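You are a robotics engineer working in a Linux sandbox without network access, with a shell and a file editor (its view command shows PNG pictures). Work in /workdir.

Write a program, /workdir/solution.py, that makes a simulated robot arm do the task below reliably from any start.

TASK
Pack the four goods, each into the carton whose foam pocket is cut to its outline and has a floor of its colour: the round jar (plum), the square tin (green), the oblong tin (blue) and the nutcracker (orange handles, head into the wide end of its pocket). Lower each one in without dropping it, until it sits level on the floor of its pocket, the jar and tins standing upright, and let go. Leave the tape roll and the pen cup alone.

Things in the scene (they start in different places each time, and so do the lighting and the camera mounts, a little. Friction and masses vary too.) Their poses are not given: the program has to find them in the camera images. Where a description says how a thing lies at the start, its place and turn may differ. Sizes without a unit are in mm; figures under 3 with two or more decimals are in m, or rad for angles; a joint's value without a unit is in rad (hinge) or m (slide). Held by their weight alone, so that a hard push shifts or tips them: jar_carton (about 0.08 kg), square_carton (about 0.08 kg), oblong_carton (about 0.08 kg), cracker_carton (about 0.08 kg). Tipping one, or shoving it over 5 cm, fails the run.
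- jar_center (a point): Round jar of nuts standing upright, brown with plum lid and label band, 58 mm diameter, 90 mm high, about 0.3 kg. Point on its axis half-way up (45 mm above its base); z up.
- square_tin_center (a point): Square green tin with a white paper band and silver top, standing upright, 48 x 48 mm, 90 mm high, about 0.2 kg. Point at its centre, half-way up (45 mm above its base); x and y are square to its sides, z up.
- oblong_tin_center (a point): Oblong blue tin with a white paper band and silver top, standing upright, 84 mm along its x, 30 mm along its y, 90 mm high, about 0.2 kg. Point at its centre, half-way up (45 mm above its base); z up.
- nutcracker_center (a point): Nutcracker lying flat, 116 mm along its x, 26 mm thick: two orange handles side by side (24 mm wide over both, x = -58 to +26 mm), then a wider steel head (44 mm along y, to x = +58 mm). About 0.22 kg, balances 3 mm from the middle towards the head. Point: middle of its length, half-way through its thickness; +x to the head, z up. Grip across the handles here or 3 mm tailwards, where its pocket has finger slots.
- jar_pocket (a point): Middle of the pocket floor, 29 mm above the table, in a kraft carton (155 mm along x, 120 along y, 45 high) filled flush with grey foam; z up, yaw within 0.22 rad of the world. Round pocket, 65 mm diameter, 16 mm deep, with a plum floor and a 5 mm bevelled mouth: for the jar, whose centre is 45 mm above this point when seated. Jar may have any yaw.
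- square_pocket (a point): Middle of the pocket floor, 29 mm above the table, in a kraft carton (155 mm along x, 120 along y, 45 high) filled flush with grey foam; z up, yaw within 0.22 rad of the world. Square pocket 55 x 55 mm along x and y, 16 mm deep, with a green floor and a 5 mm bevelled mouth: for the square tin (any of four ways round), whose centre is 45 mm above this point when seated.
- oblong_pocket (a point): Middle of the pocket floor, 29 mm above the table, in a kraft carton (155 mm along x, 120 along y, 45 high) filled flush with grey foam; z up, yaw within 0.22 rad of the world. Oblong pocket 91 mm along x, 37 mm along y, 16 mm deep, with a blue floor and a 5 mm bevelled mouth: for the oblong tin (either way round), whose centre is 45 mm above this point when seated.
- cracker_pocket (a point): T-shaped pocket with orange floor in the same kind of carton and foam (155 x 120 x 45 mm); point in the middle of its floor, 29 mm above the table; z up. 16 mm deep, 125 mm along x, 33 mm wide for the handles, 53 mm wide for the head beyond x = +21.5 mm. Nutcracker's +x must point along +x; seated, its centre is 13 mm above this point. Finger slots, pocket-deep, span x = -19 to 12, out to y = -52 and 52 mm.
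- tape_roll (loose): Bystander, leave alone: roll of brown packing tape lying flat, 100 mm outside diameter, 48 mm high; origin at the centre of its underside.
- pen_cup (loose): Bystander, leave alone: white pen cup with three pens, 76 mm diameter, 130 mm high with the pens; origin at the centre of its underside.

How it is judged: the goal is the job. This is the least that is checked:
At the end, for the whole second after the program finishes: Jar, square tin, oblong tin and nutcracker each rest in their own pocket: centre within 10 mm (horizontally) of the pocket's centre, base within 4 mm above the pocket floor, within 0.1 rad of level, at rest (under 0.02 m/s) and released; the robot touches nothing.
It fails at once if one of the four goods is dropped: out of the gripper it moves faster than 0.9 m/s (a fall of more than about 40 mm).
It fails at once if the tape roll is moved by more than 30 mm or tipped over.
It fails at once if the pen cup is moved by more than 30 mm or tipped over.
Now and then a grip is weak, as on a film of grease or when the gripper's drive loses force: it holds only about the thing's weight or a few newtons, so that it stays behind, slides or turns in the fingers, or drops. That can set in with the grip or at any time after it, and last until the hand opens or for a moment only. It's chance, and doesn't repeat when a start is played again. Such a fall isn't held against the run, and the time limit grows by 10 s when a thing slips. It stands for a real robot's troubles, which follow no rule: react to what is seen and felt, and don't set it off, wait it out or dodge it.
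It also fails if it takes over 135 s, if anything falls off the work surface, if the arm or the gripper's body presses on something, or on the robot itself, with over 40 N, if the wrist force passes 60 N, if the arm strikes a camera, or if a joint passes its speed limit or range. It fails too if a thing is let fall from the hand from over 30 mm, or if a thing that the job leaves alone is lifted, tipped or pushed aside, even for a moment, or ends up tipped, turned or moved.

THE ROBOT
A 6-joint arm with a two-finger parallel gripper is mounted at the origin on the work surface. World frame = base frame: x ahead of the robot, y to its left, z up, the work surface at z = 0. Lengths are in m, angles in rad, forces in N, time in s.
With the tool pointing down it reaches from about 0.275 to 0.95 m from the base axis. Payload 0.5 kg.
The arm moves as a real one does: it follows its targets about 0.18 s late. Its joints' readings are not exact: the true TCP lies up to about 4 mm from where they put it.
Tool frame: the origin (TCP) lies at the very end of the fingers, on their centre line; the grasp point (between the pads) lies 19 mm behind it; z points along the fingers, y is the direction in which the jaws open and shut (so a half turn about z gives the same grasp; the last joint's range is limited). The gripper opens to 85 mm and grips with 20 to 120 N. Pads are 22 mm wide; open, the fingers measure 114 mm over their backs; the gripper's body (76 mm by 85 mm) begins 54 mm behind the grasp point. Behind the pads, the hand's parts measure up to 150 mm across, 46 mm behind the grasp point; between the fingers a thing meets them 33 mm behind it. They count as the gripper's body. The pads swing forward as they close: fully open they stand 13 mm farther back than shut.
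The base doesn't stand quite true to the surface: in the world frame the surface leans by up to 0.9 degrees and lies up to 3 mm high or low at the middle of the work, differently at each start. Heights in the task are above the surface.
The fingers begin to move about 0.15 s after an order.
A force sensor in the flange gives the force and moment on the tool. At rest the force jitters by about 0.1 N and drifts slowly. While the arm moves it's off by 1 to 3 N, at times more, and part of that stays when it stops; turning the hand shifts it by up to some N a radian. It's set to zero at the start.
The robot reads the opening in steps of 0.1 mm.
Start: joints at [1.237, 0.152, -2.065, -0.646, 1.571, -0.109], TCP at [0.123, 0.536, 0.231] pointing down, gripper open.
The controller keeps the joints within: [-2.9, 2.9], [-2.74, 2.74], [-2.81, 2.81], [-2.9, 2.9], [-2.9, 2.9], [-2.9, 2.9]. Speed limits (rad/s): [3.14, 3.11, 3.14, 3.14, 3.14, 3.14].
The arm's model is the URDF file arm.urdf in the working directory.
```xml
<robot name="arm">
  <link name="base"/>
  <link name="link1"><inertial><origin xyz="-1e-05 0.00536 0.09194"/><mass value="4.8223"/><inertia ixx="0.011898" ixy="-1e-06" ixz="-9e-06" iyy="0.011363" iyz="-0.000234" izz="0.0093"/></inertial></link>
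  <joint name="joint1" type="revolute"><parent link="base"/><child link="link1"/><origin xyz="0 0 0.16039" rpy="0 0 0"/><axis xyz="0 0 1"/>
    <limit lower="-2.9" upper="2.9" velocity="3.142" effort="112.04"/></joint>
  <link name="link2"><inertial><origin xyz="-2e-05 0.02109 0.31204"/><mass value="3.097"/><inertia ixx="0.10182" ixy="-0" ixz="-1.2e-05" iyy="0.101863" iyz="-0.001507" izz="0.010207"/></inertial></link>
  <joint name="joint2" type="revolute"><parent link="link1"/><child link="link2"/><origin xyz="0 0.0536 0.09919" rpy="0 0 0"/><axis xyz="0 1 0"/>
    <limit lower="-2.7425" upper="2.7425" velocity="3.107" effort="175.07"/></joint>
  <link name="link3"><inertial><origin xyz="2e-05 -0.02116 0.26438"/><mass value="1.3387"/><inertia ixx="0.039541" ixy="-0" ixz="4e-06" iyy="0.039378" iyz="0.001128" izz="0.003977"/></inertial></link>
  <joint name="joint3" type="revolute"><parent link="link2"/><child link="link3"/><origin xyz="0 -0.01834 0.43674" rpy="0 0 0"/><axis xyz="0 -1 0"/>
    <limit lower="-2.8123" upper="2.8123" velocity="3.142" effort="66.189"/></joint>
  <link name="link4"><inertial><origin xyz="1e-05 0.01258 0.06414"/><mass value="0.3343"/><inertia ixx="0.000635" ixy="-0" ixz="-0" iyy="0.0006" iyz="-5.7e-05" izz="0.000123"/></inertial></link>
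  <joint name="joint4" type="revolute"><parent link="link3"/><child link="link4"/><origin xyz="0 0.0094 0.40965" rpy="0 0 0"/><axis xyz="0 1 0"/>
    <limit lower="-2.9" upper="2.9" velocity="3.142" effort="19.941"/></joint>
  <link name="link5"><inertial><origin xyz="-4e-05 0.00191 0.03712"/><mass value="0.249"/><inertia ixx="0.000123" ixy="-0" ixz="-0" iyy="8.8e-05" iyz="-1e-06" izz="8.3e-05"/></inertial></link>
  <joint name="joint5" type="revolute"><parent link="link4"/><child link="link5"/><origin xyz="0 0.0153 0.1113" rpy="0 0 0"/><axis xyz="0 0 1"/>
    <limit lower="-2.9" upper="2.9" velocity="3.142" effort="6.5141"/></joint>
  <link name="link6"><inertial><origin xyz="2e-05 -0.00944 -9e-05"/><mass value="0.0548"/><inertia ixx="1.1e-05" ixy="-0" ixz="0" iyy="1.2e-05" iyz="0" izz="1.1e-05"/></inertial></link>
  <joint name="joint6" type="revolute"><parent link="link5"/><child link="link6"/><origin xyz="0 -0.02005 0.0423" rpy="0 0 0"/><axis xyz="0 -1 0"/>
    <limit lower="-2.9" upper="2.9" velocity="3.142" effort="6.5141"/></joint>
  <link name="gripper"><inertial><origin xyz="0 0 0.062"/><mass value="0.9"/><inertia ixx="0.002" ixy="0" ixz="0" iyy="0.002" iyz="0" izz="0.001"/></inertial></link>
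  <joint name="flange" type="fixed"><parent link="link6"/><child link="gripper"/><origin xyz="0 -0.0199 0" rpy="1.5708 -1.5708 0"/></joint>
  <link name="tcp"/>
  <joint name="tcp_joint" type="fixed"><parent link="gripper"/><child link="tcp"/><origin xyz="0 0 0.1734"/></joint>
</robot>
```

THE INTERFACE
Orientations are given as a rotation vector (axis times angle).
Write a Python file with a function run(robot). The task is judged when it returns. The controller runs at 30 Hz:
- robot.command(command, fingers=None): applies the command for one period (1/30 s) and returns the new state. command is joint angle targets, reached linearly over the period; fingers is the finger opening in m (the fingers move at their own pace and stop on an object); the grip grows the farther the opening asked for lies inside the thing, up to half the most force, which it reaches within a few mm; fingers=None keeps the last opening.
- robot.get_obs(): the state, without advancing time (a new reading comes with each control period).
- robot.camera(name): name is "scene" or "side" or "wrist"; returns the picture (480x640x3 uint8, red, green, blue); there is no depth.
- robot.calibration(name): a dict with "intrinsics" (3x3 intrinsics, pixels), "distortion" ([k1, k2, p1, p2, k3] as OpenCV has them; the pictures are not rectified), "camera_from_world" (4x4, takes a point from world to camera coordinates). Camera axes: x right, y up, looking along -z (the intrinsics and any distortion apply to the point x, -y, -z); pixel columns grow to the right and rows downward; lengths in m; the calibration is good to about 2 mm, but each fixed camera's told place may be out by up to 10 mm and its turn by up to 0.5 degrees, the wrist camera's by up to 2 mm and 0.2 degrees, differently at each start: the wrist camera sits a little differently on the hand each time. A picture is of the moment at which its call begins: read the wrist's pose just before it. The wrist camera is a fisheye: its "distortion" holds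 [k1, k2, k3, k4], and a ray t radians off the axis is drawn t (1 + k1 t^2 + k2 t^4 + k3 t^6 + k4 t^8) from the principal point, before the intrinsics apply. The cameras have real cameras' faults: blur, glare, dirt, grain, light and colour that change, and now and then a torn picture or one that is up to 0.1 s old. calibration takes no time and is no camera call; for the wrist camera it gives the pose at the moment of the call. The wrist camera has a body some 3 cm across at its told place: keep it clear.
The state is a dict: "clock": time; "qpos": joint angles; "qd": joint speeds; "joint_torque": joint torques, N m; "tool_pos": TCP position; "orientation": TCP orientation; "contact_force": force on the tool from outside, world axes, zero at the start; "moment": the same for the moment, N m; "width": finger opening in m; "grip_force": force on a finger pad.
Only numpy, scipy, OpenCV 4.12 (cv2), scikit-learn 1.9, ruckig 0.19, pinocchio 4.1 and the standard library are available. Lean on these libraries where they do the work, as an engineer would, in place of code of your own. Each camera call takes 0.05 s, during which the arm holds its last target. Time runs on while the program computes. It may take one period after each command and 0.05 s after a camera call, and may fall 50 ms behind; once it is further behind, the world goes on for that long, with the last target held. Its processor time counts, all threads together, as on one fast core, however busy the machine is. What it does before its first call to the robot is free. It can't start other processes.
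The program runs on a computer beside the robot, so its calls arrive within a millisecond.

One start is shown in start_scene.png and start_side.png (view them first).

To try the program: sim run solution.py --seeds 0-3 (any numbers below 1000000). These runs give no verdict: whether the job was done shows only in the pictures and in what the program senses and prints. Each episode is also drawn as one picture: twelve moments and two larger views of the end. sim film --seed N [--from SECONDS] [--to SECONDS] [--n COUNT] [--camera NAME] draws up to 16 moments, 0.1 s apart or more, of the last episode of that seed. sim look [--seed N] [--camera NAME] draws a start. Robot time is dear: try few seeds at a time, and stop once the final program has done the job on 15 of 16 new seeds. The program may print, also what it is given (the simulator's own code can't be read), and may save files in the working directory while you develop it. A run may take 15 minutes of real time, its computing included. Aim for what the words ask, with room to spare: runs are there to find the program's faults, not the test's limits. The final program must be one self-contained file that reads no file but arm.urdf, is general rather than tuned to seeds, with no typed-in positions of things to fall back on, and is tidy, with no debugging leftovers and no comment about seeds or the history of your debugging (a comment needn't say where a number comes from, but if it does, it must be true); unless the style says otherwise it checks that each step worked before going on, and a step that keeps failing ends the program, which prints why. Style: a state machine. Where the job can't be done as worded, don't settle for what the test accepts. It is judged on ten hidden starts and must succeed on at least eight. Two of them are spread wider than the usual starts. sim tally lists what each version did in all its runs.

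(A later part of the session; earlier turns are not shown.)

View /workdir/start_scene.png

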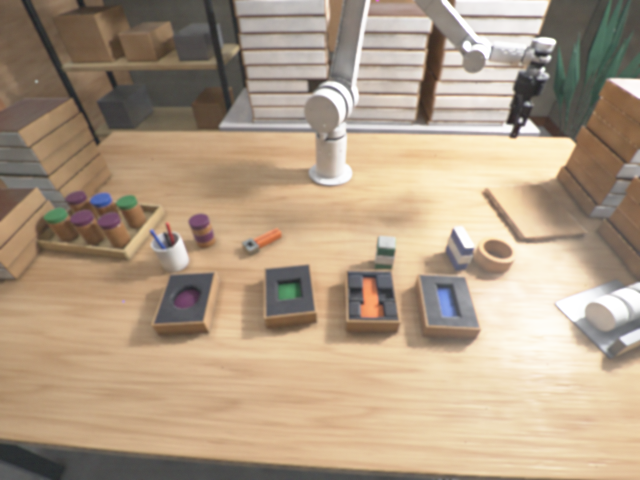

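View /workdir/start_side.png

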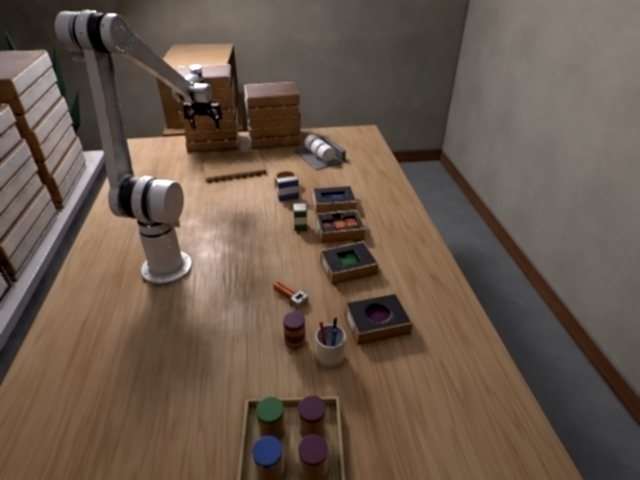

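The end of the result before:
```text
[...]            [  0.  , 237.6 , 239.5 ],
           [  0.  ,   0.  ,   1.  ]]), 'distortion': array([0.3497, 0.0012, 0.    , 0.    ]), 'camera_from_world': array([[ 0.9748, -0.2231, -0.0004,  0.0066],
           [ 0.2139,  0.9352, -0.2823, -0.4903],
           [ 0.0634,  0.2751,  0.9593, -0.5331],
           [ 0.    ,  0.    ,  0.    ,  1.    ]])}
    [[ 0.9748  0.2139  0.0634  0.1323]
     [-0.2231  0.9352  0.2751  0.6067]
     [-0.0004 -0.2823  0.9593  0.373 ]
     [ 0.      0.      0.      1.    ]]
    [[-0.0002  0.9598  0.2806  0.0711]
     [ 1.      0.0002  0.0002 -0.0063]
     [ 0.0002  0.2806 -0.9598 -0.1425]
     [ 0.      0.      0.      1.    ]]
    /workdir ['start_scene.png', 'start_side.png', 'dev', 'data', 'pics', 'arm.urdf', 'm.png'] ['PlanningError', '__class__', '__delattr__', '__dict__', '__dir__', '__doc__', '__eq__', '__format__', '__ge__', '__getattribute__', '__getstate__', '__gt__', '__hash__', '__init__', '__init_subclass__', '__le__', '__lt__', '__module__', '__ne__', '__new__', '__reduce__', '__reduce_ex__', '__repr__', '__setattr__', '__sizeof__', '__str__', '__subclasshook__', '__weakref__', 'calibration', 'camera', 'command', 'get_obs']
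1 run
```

```bash
cd /workdir; cat > dev/p1.py <<'E'
import numpy as np, pickle, os, time, pinocchio as pin
from scipy.spatial.transform import Rotation as R
m=pin.buildModelFromUrdf("arm.urdf"); d=m.createData(); fid=m.getFrameId("tcp")
def fk(q):
    pin.framesForwardKinematics(m,d,q); return d.oMf[fid].homogeneous.copy()
def ik(T,q):
    q=q.copy()
    for _ in range(50):
        C=fk(q); e=np.r_[T[:3,3]-C[:3,3],pin.log3(T[:3,:3]@C[:3,:3].T)]
        if np.linalg.norm(e)<1e-6: break
        J=pin.computeFrameJacobian(m,d,q,fid,pin.LOCAL_WORLD_ALIGNED)
        dq=np.linalg.solve(J.T@J+1e-6*np.eye(6),J.T@e); q+=dq*min(1,.3/np.abs(dq).max())
    return q
def pose(x,y,z,yaw):
    T=np.eye(4);T[:3,:3]=R.from_euler('xz',[np.pi,yaw]).as_matrix();T[:3,3]=x,y,z;return T
def run(robot):
    q=robot.get_obs()['qpos'].copy(); shots=[]; log=[]
    def shot(n):
        o=robot.get_obs();c=robot.calibration(n);shots.append((n,robot.camera(n),c,o))
    shot('scene');shot('side');shot('wrist')
    for p in [(.45,.25,.36,0),(.45,0,.36,0),(.45,-.25,.36,0),(.35,-.2,.19,0),(.35,0,.19,0),(.35,.2,.19,0),(.55,.2,.16,0),(.55,0,.16,0),(.55,-.2,.16,0)]:
        g=ik(pose(*p),q); n=int(30*max(.9,np.abs(g-q).max()/.7))
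        for i in range(1,n+1):
            s=i/n;s=s**3*(10-15*s+6*s*s); c=q+(g-q)*s; log.append((c,robot.command(c)))
        q=g
        for i in range(12): log.append((q,robot.command(q)))
        shot('wrist')
    shot('scene');shot('side')
    k=len(os.listdir('data'))
    pickle.dump((shots,log),open(f'data/s_{time.time_ns()}.pkl','wb'))
E
for s in 0 7 8; do sim run dev/p1.py --seeds $s; mv data/s_*.pkl data/survey$s.pkl; done
python -c "
import pickle,cv2,numpy as np
for s in (0,7,8):
    shots,log=pickle.load(open(f'data/survey{s}.pkl','rb'))
    ims=[x[1][...,::-1] for x in shots[3:12]]
    cv2.imwrite(f'm{s}.png',np.vstack([np.hstack(ims[i:i+3]) for i in range(0,9,3)]))
"
```

View /workdir/m0.png

View /workdir/m7.png

View /workdir/m8.png

```text
seed 0: ran (14.0 s)
  peaks (forces smoothed over 0.04 s; joint_speed as a share of its limit): {'wrist_N': 1.61, 'joint_speed': 0.4}
seed 0 drawn, picture: /workdir/pics/film_2_0.png
1 run
seed 7: ran (14.0 s)
  peaks (forces smoothed over 0.04 s; joint_speed as a share of its limit): {'wrist_N': 1.63, 'joint_speed': 0.4}
seed 7 drawn, picture: /workdir/pics/film_3_7.png
1 run
seed 8: ran (14.0 s)
  peaks (forces smoothed over 0.04 s; joint_speed as a share of its limit): {'wrist_N': 1.62, 'joint_speed': 0.4}
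seed 8 drawn, picture: /workdir/pics/film_4_8.png
1 run
```

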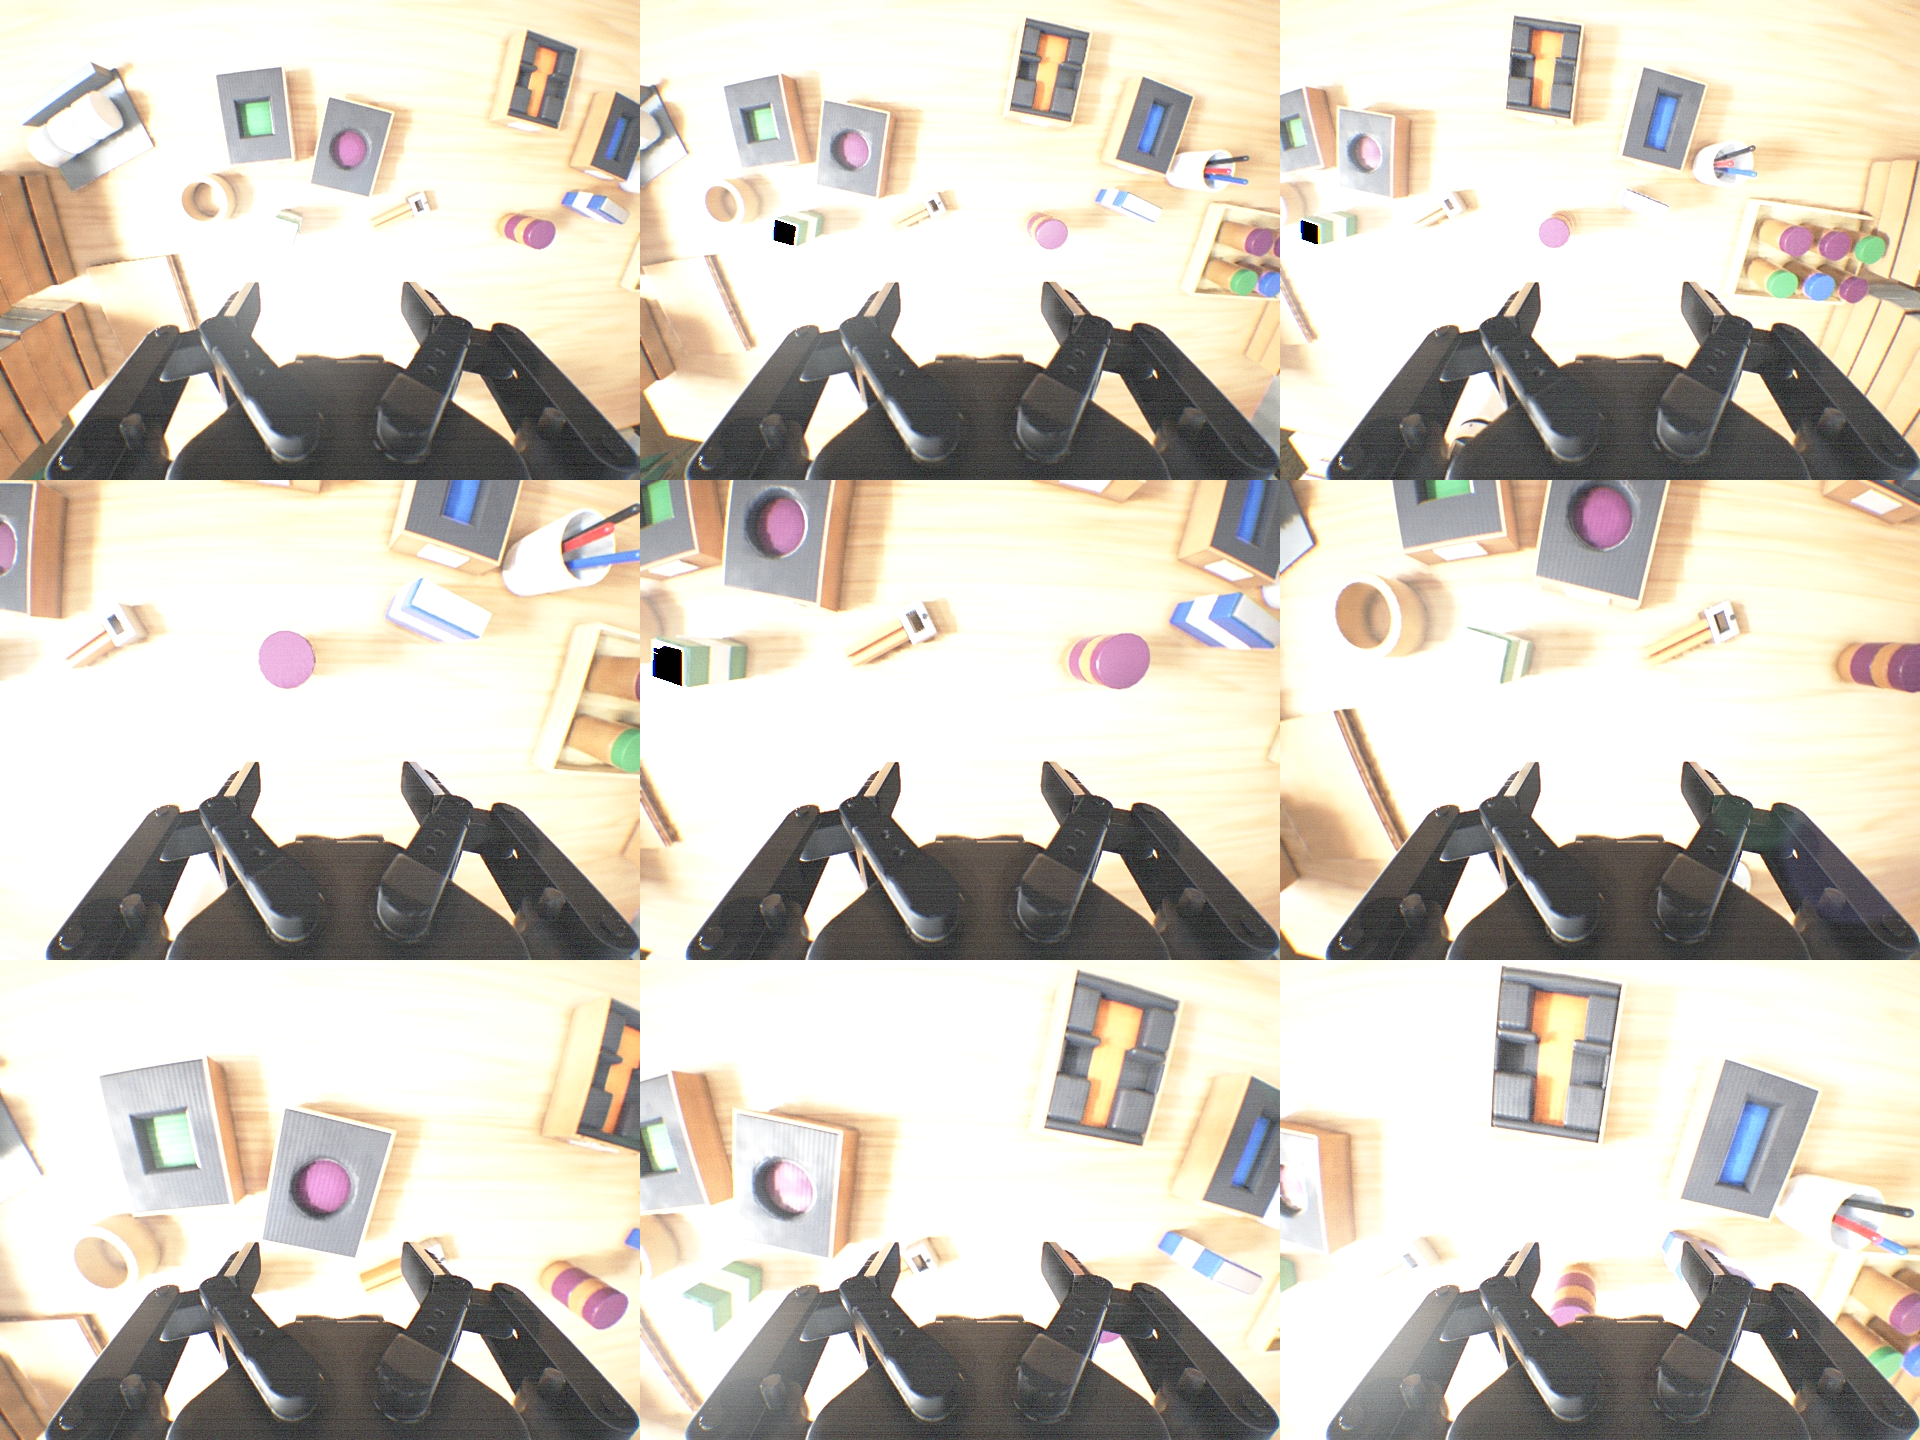

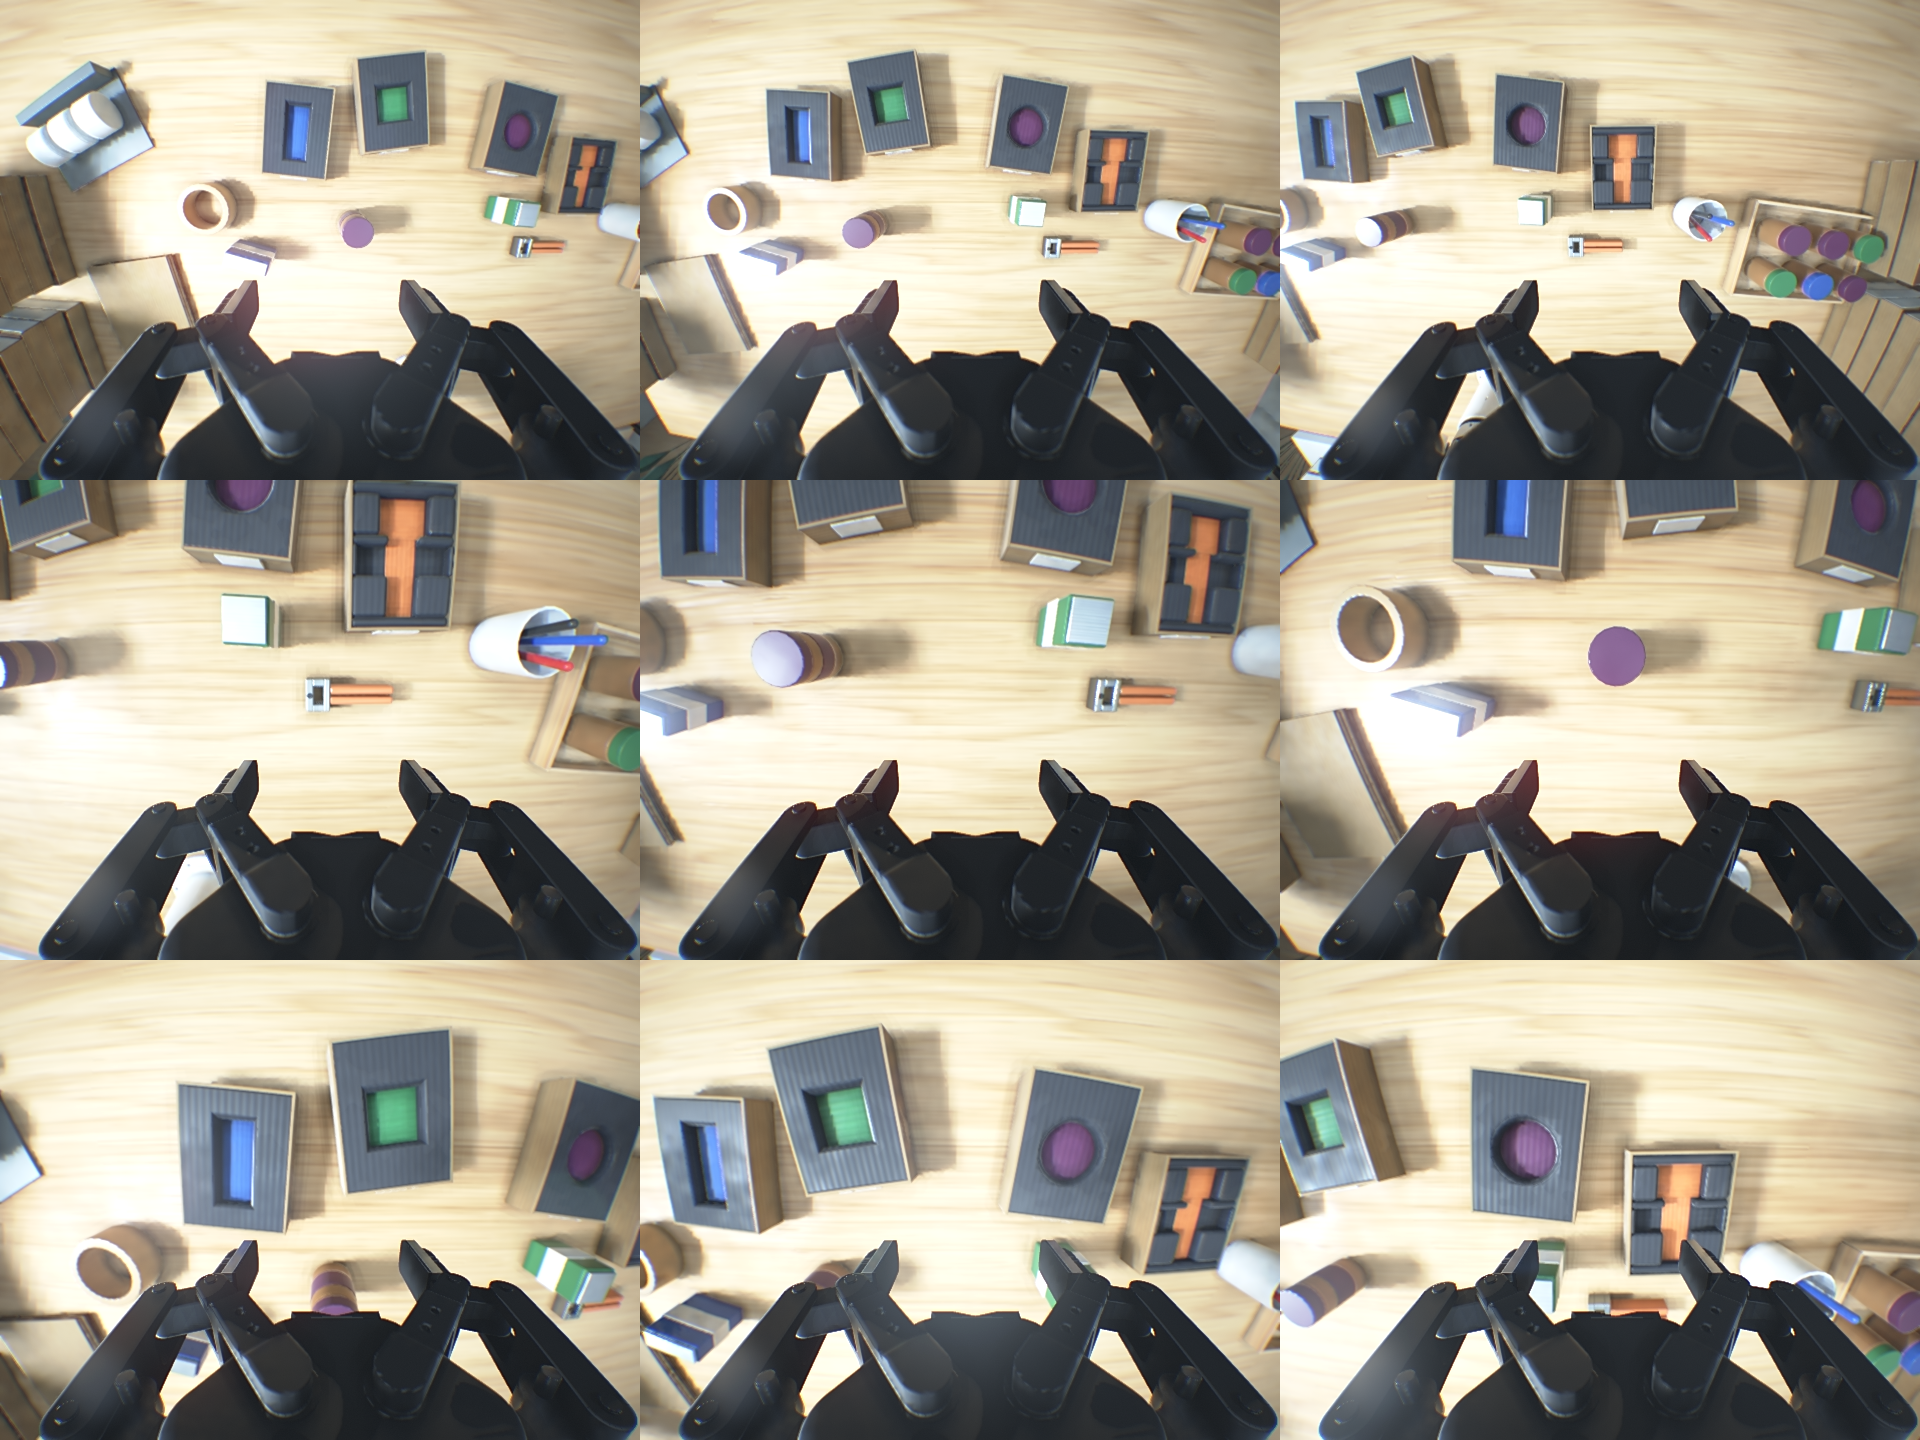

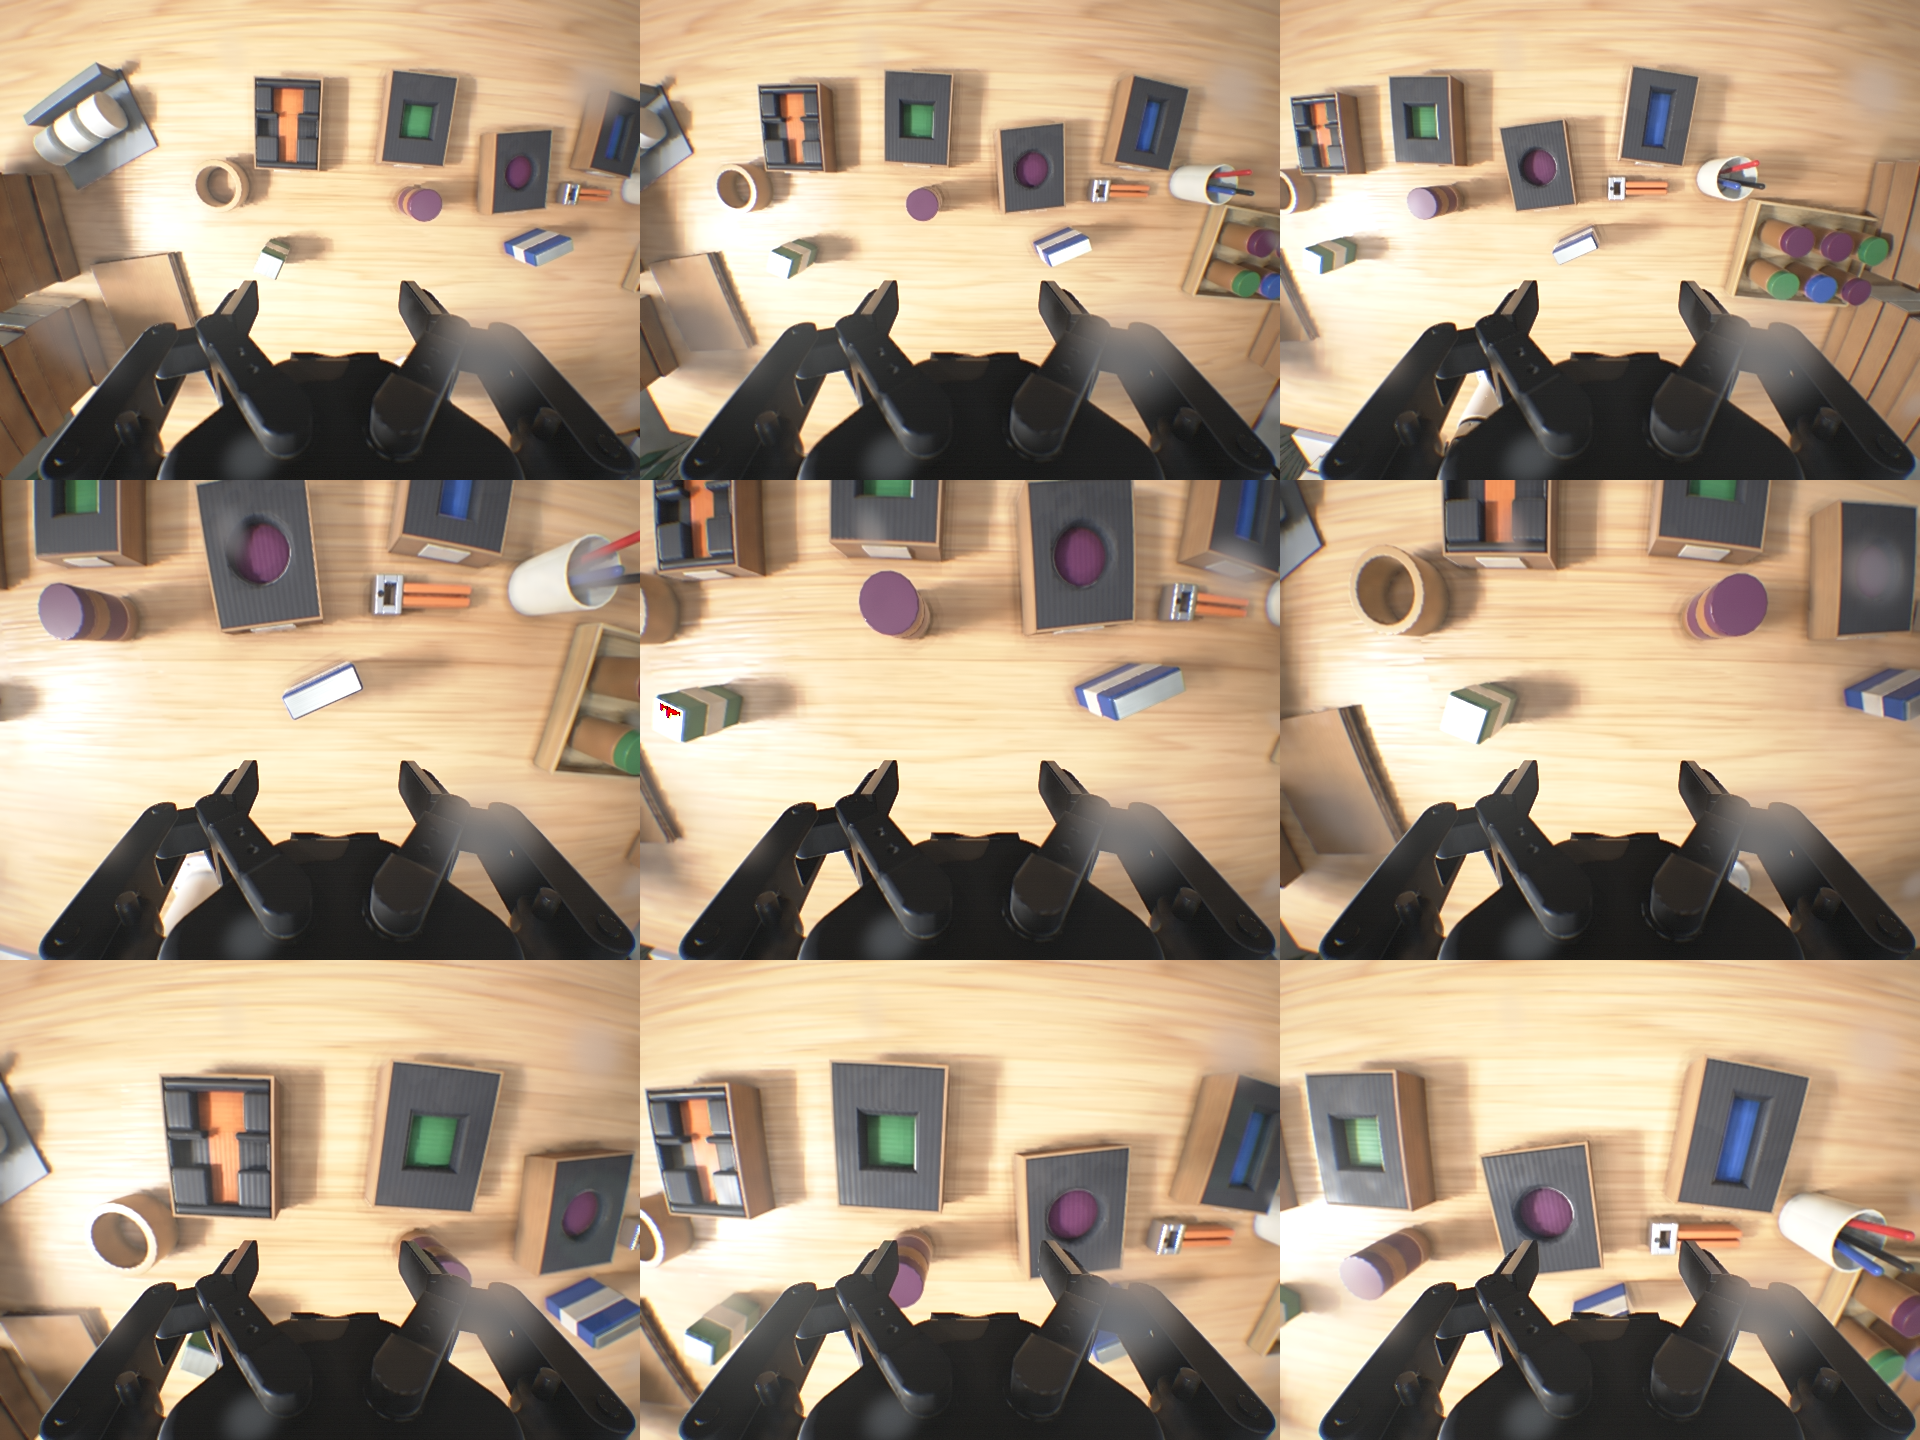

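```bash
cd /workdir; python -c "
import pickle,cv2,numpy as np
S={s:pickle.load(open(f'data/survey{s}.pkl','rb')) for s in (0,7,8)}
def c(s,i,x,y,r=60): return cv2.resize(S[s][0][i][1][max(0,y-r):y+r,max(0,x-r):x+r,::-1],(480,480),interpolation=cv2.INTER_CUBIC)
a=[c(7,6,345,215),c(8,6,420,115),c(7,7,435,140),c(8,7,490,210),c(8,6,85,130),c(7,7,150,180),c(7,6,250,140),c(8,6,322,210),c(7,11,395,250,80),c(8,9,220,185,80),c(7,9,390,150,95),c(7,11,250,185,90)]
cv2.imwrite('m.png',np.vstack([np.hstack(a[i:i+4]) for i in range(0,12,4)]))
np.set_printoptions(precision=3,suppress=True,linewidth=150)
for c,o in S[0][1][:140:4]: print(round(o['clock'],2),o['qpos']-c,o['tool_pos'],o['contact_force'],o['moment'])
"
```

View /workdir/m.png

```text
0.18 [ 0.  0. -0. -0.  0. -0.] [0.122 0.536 0.231] [ 0.093  0.127 -0.   ] [-0.003 -0.004  0.005]
0.32 [ 0.018  0.005 -0.003 -0.007  0.    -0.011] [0.122 0.536 0.231] [-0.532  0.056  0.127] [ 0.014  0.042 -0.004]
0.45 [ 0.072  0.021 -0.012 -0.028  0.    -0.04 ] [0.13  0.532 0.231] [-0.964  0.545  0.051] [ 0.028  0.086 -0.001]
0.58 [ 0.139  0.039 -0.023 -0.055  0.    -0.079] [0.161 0.522 0.239] [-2.6    0.719 -1.671] [ 0.047  0.073 -0.006]
0.72 [ 0.194  0.054 -0.03  -0.077  0.    -0.111] [0.216 0.499 0.256] [ 0.68  -0.907 -0.782] [ 0.056 -0.047 -0.012]
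0.85 [ 0.216  0.06  -0.033 -0.087  0.    -0.125] [0.286 0.457 0.28 ] [ 5.665 -3.305  0.002] [-0.021 -0.197 -0.03 ]
0.98 [ 0.198  0.054 -0.03  -0.08  -0.    -0.115] [0.354 0.399 0.306] [ 6.76  -5.487 -1.742] [-0.142 -0.328 -0.055]
1.12 [ 0.145  0.04  -0.023 -0.06  -0.    -0.086] [0.404 0.337 0.33 ] [ 8.421 -6.745  0.247] [-0.292 -0.358 -0.085]
1.25 [ 0.077  0.021 -0.013 -0.033 -0.    -0.047] [0.432 0.288 0.347] [  9.313 -10.121   0.494] [-0.404 -0.354 -0.108]
1.38 [ 0.024  0.006 -0.006 -0.012 -0.    -0.016] [0.445 0.261 0.355] [ 9.931 -9.753  0.068] [-0.395 -0.339 -0.114]
1.52 [ 0.006  0.002 -0.003 -0.003 -0.    -0.004] [0.448 0.253 0.358] [  9.28  -10.126  -0.148] [-0.376 -0.317 -0.11 ]
1.65 [ 0.003  0.001 -0.002 -0.001  0.    -0.001] [0.449 0.251 0.359] [ 9.32  -9.886 -0.106] [-0.363 -0.327 -0.114]
1.83 [ 0.002  0.001 -0.001 -0.     0.     0.   ] [0.45  0.251 0.359] [  9.197 -10.288  -0.541] [-0.354 -0.32  -0.117]
1.97 [ 0.024  0.007  0.006 -0.001  0.     0.025] [0.45 0.25 0.36] [ 9.406 -9.856 -0.553] [-0.302 -0.298 -0.117]
2.1 [ 0.086  0.027  0.027 -0.004  0.     0.084] [0.455 0.239 0.363] [ 8.542 -8.862  0.598] [-0.272 -0.278 -0.109]
2.23 [ 0.149  0.046  0.044 -0.008  0.     0.145] [0.462 0.203 0.364] [ 8.889 -8.305  0.362] [-0.254 -0.295 -0.106]
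2.37 [ 0.171  0.052  0.049 -0.009  0.     0.168] [0.469 0.145 0.365] [ 8.718 -9.839 -0.595] [-0.33  -0.336 -0.107]
2.5 [ 0.139  0.042  0.041 -0.007 -0.     0.14 ] [0.467 0.081 0.365] [  8.848 -11.202  -0.467] [-0.408 -0.326 -0.111]
2.63 [ 0.072  0.021  0.024 -0.004 -0.     0.076] [0.46  0.032 0.365] [  9.081 -11.993  -0.021] [-0.446 -0.307 -0.127]
2.77 [ 0.019  0.005  0.011 -0.001 -0.     0.025] [0.454 0.008 0.364] [  9.611 -10.351  -0.592] [-0.43  -0.294 -0.11 ]
2.9 [ 0.004  0.001  0.005 -0.    -0.     0.007] [0.452 0.002 0.362] [  9.502 -10.895   0.105] [-0.373 -0.31  -0.124]
3.03 [ 0.002  0.001  0.002 -0.     0.     0.002] [0.451 0.001 0.361] [  9.486 -10.533  -0.102] [-0.351 -0.318 -0.116]
3.22 [0.003 0.    0.    0.    0.    0.002] [0.45 0.   0.36] [  9.568 -10.502  -0.004] [-0.363 -0.326 -0.094]
3.35 [ 0.034 -0.012 -0.009  0.002  0.     0.033] [ 0.45  -0.001  0.36 ] [  9.084 -10.218   0.254] [-0.31  -0.319 -0.101]
3.48 [ 0.097 -0.038 -0.032  0.007  0.     0.093] [ 0.451 -0.016  0.36 ] [ 8.519 -8.062 -0.559] [-0.245 -0.269 -0.111]
3.62 [ 0.149 -0.056 -0.046  0.012  0.     0.144] [ 0.458 -0.054  0.36 ] [ 8.598 -9.508 -1.45 ] [-0.293 -0.319 -0.115]
3.75 [ 0.158 -0.058 -0.048  0.013  0.     0.154] [ 0.463 -0.112  0.361] [ 9.516 -9.986 -0.562] [-0.335 -0.329 -0.105]
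3.88 [ 0.116 -0.043 -0.037  0.011 -0.     0.116] [ 0.461 -0.175  0.36 ] [ 10.461 -11.431  -0.353] [-0.418 -0.335 -0.116]
4.02 [ 0.051 -0.021 -0.02   0.007 -0.     0.055] [ 0.454 -0.221  0.359] [  8.462 -10.635   0.322] [-0.434 -0.298 -0.119]
4.15 [ 0.012 -0.009 -0.009  0.004 -0.     0.016] [ 0.449 -0.242  0.359] [  8.899 -11.344  -0.394] [-0.406 -0.289 -0.108]
4.28 [ 0.003 -0.004 -0.004  0.002  0.     0.004] [ 0.449 -0.247  0.36 ] [  9.243 -10.542  -0.39 ] [-0.369 -0.305 -0.097]
4.42 [ 0.002 -0.002 -0.002  0.001  0.     0.001] [ 0.45  -0.249  0.36 ] [  8.849 -10.157  -0.528] [-0.37  -0.299 -0.116]
4.6 [ 0.002 -0.001  0.005  0.006  0.     0.001] [ 0.45  -0.249  0.36 ] [  9.162 -10.248  -0.285] [-0.354 -0.31  -0.117]
4.73 [0.005 0.002 0.055 0.046 0.    0.004] [ 0.451 -0.251  0.36 ] [  9.594 -10.78    1.308] [-0.364 -0.325 -0.118]
4.87 [0.01  0.007 0.123 0.108 0.    0.01 ] [ 0.445 -0.249  0.344] [  9.878 -11.345   1.385] [-0.376 -0.335 -0.115]
```

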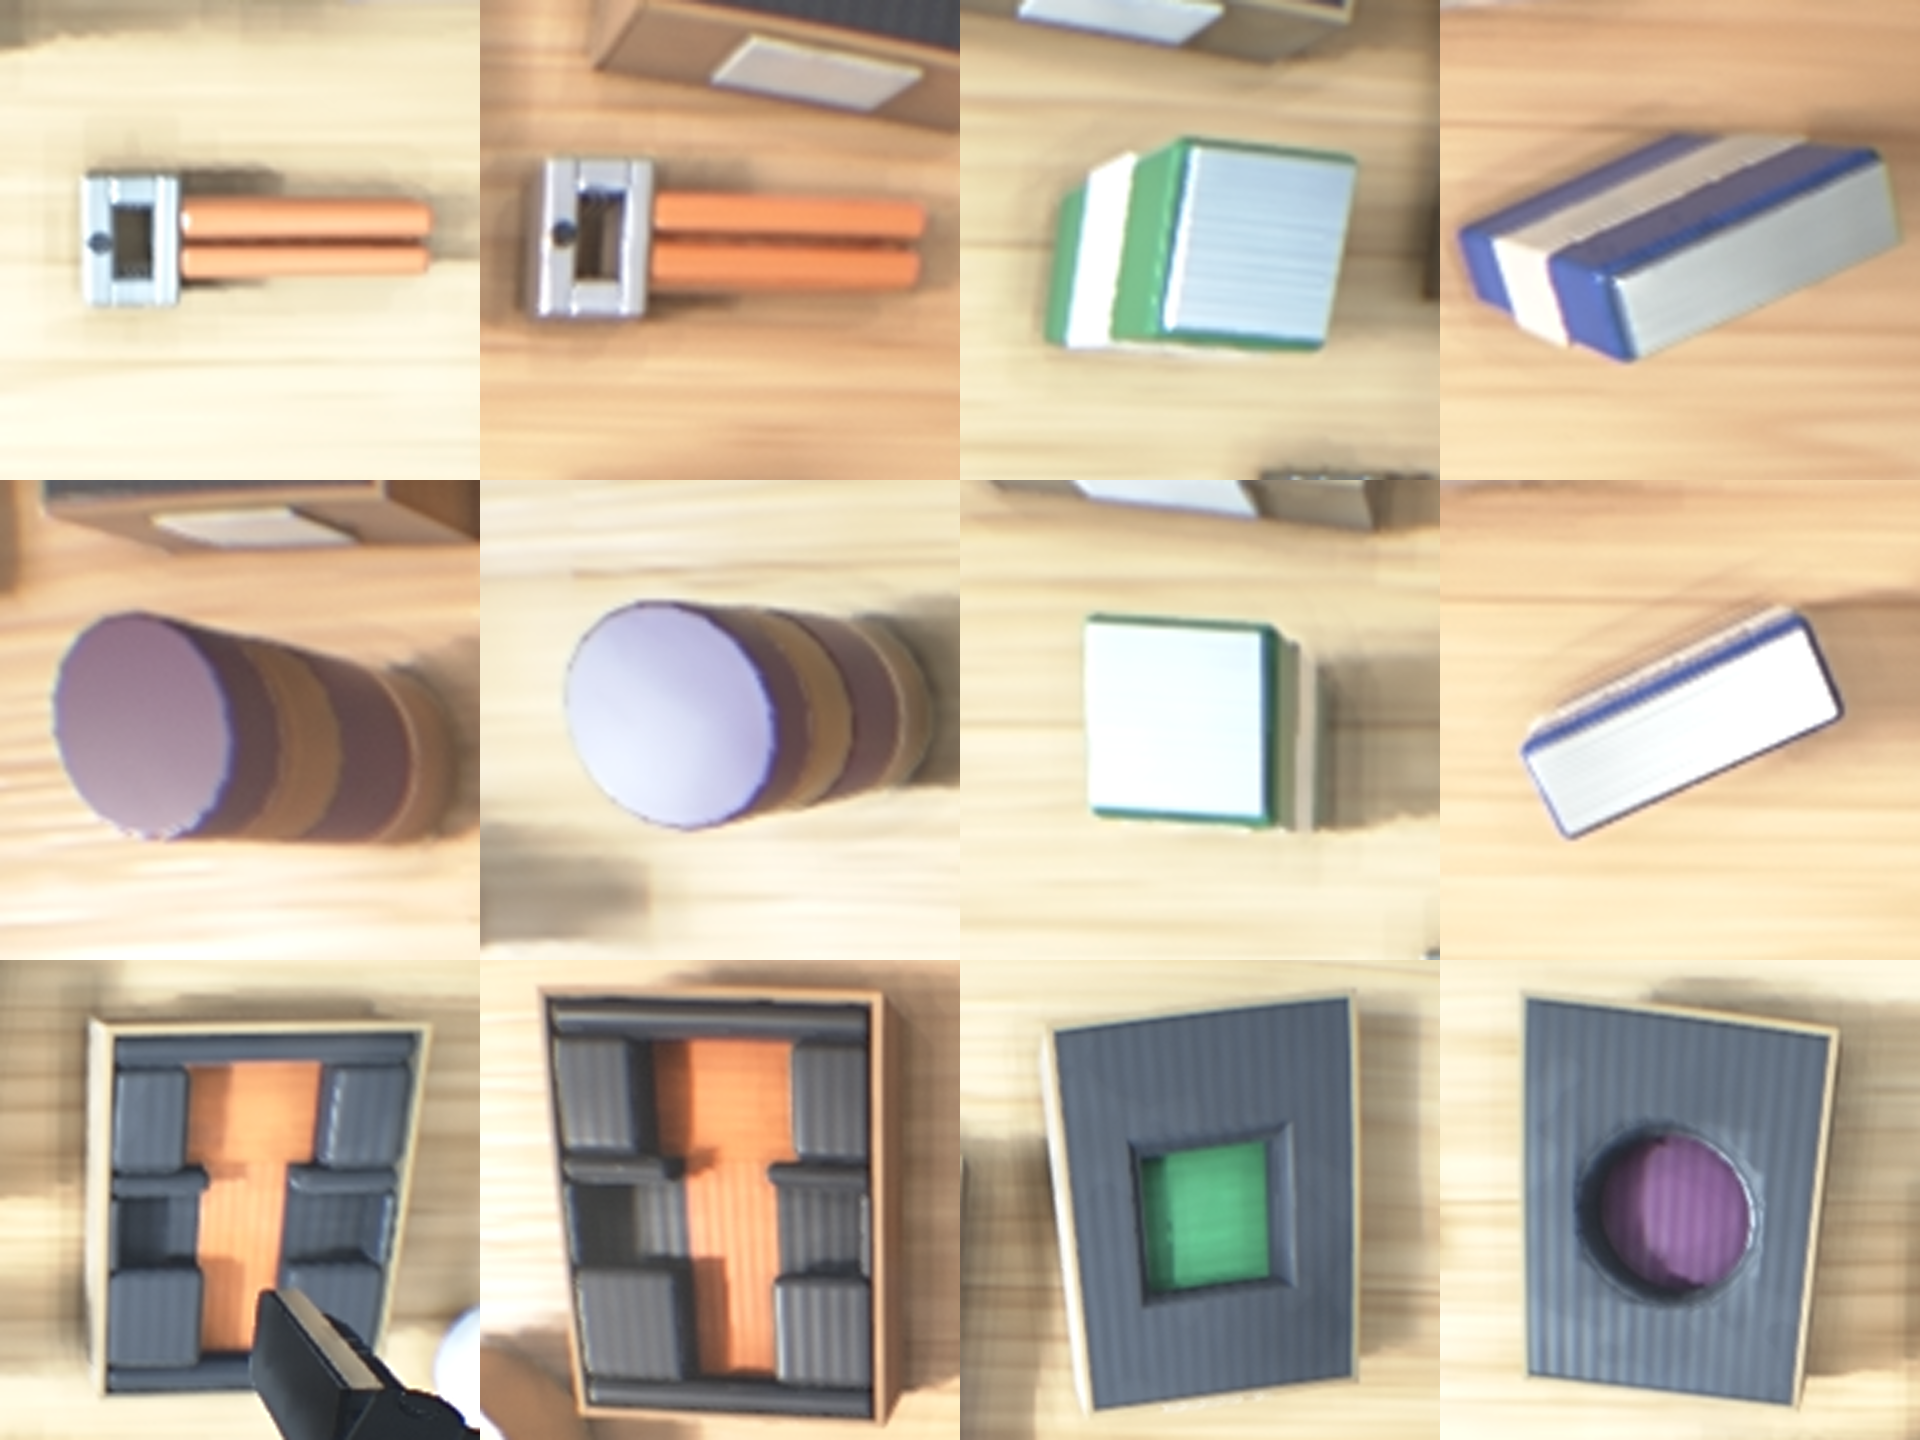

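```bash
cd /workdir; rm -f pics/look_*; for s in $(seq 1 24); do f=$(sim look --seed $s --camera wrist | awk '{print $2}'); mv $f data/w$s.png; done; python -c "
import cv2,numpy as np
ims=[cv2.resize(cv2.imread(f'data/w{i}.png'),(320,240),interpolation=cv2.INTER_AREA) for i in range(1,25)]
cv2.imwrite('m.png',np.vstack([np.hstack(ims[i:i+6]) for i in range(0,24,6)]))
"
```

View /workdir/m.png

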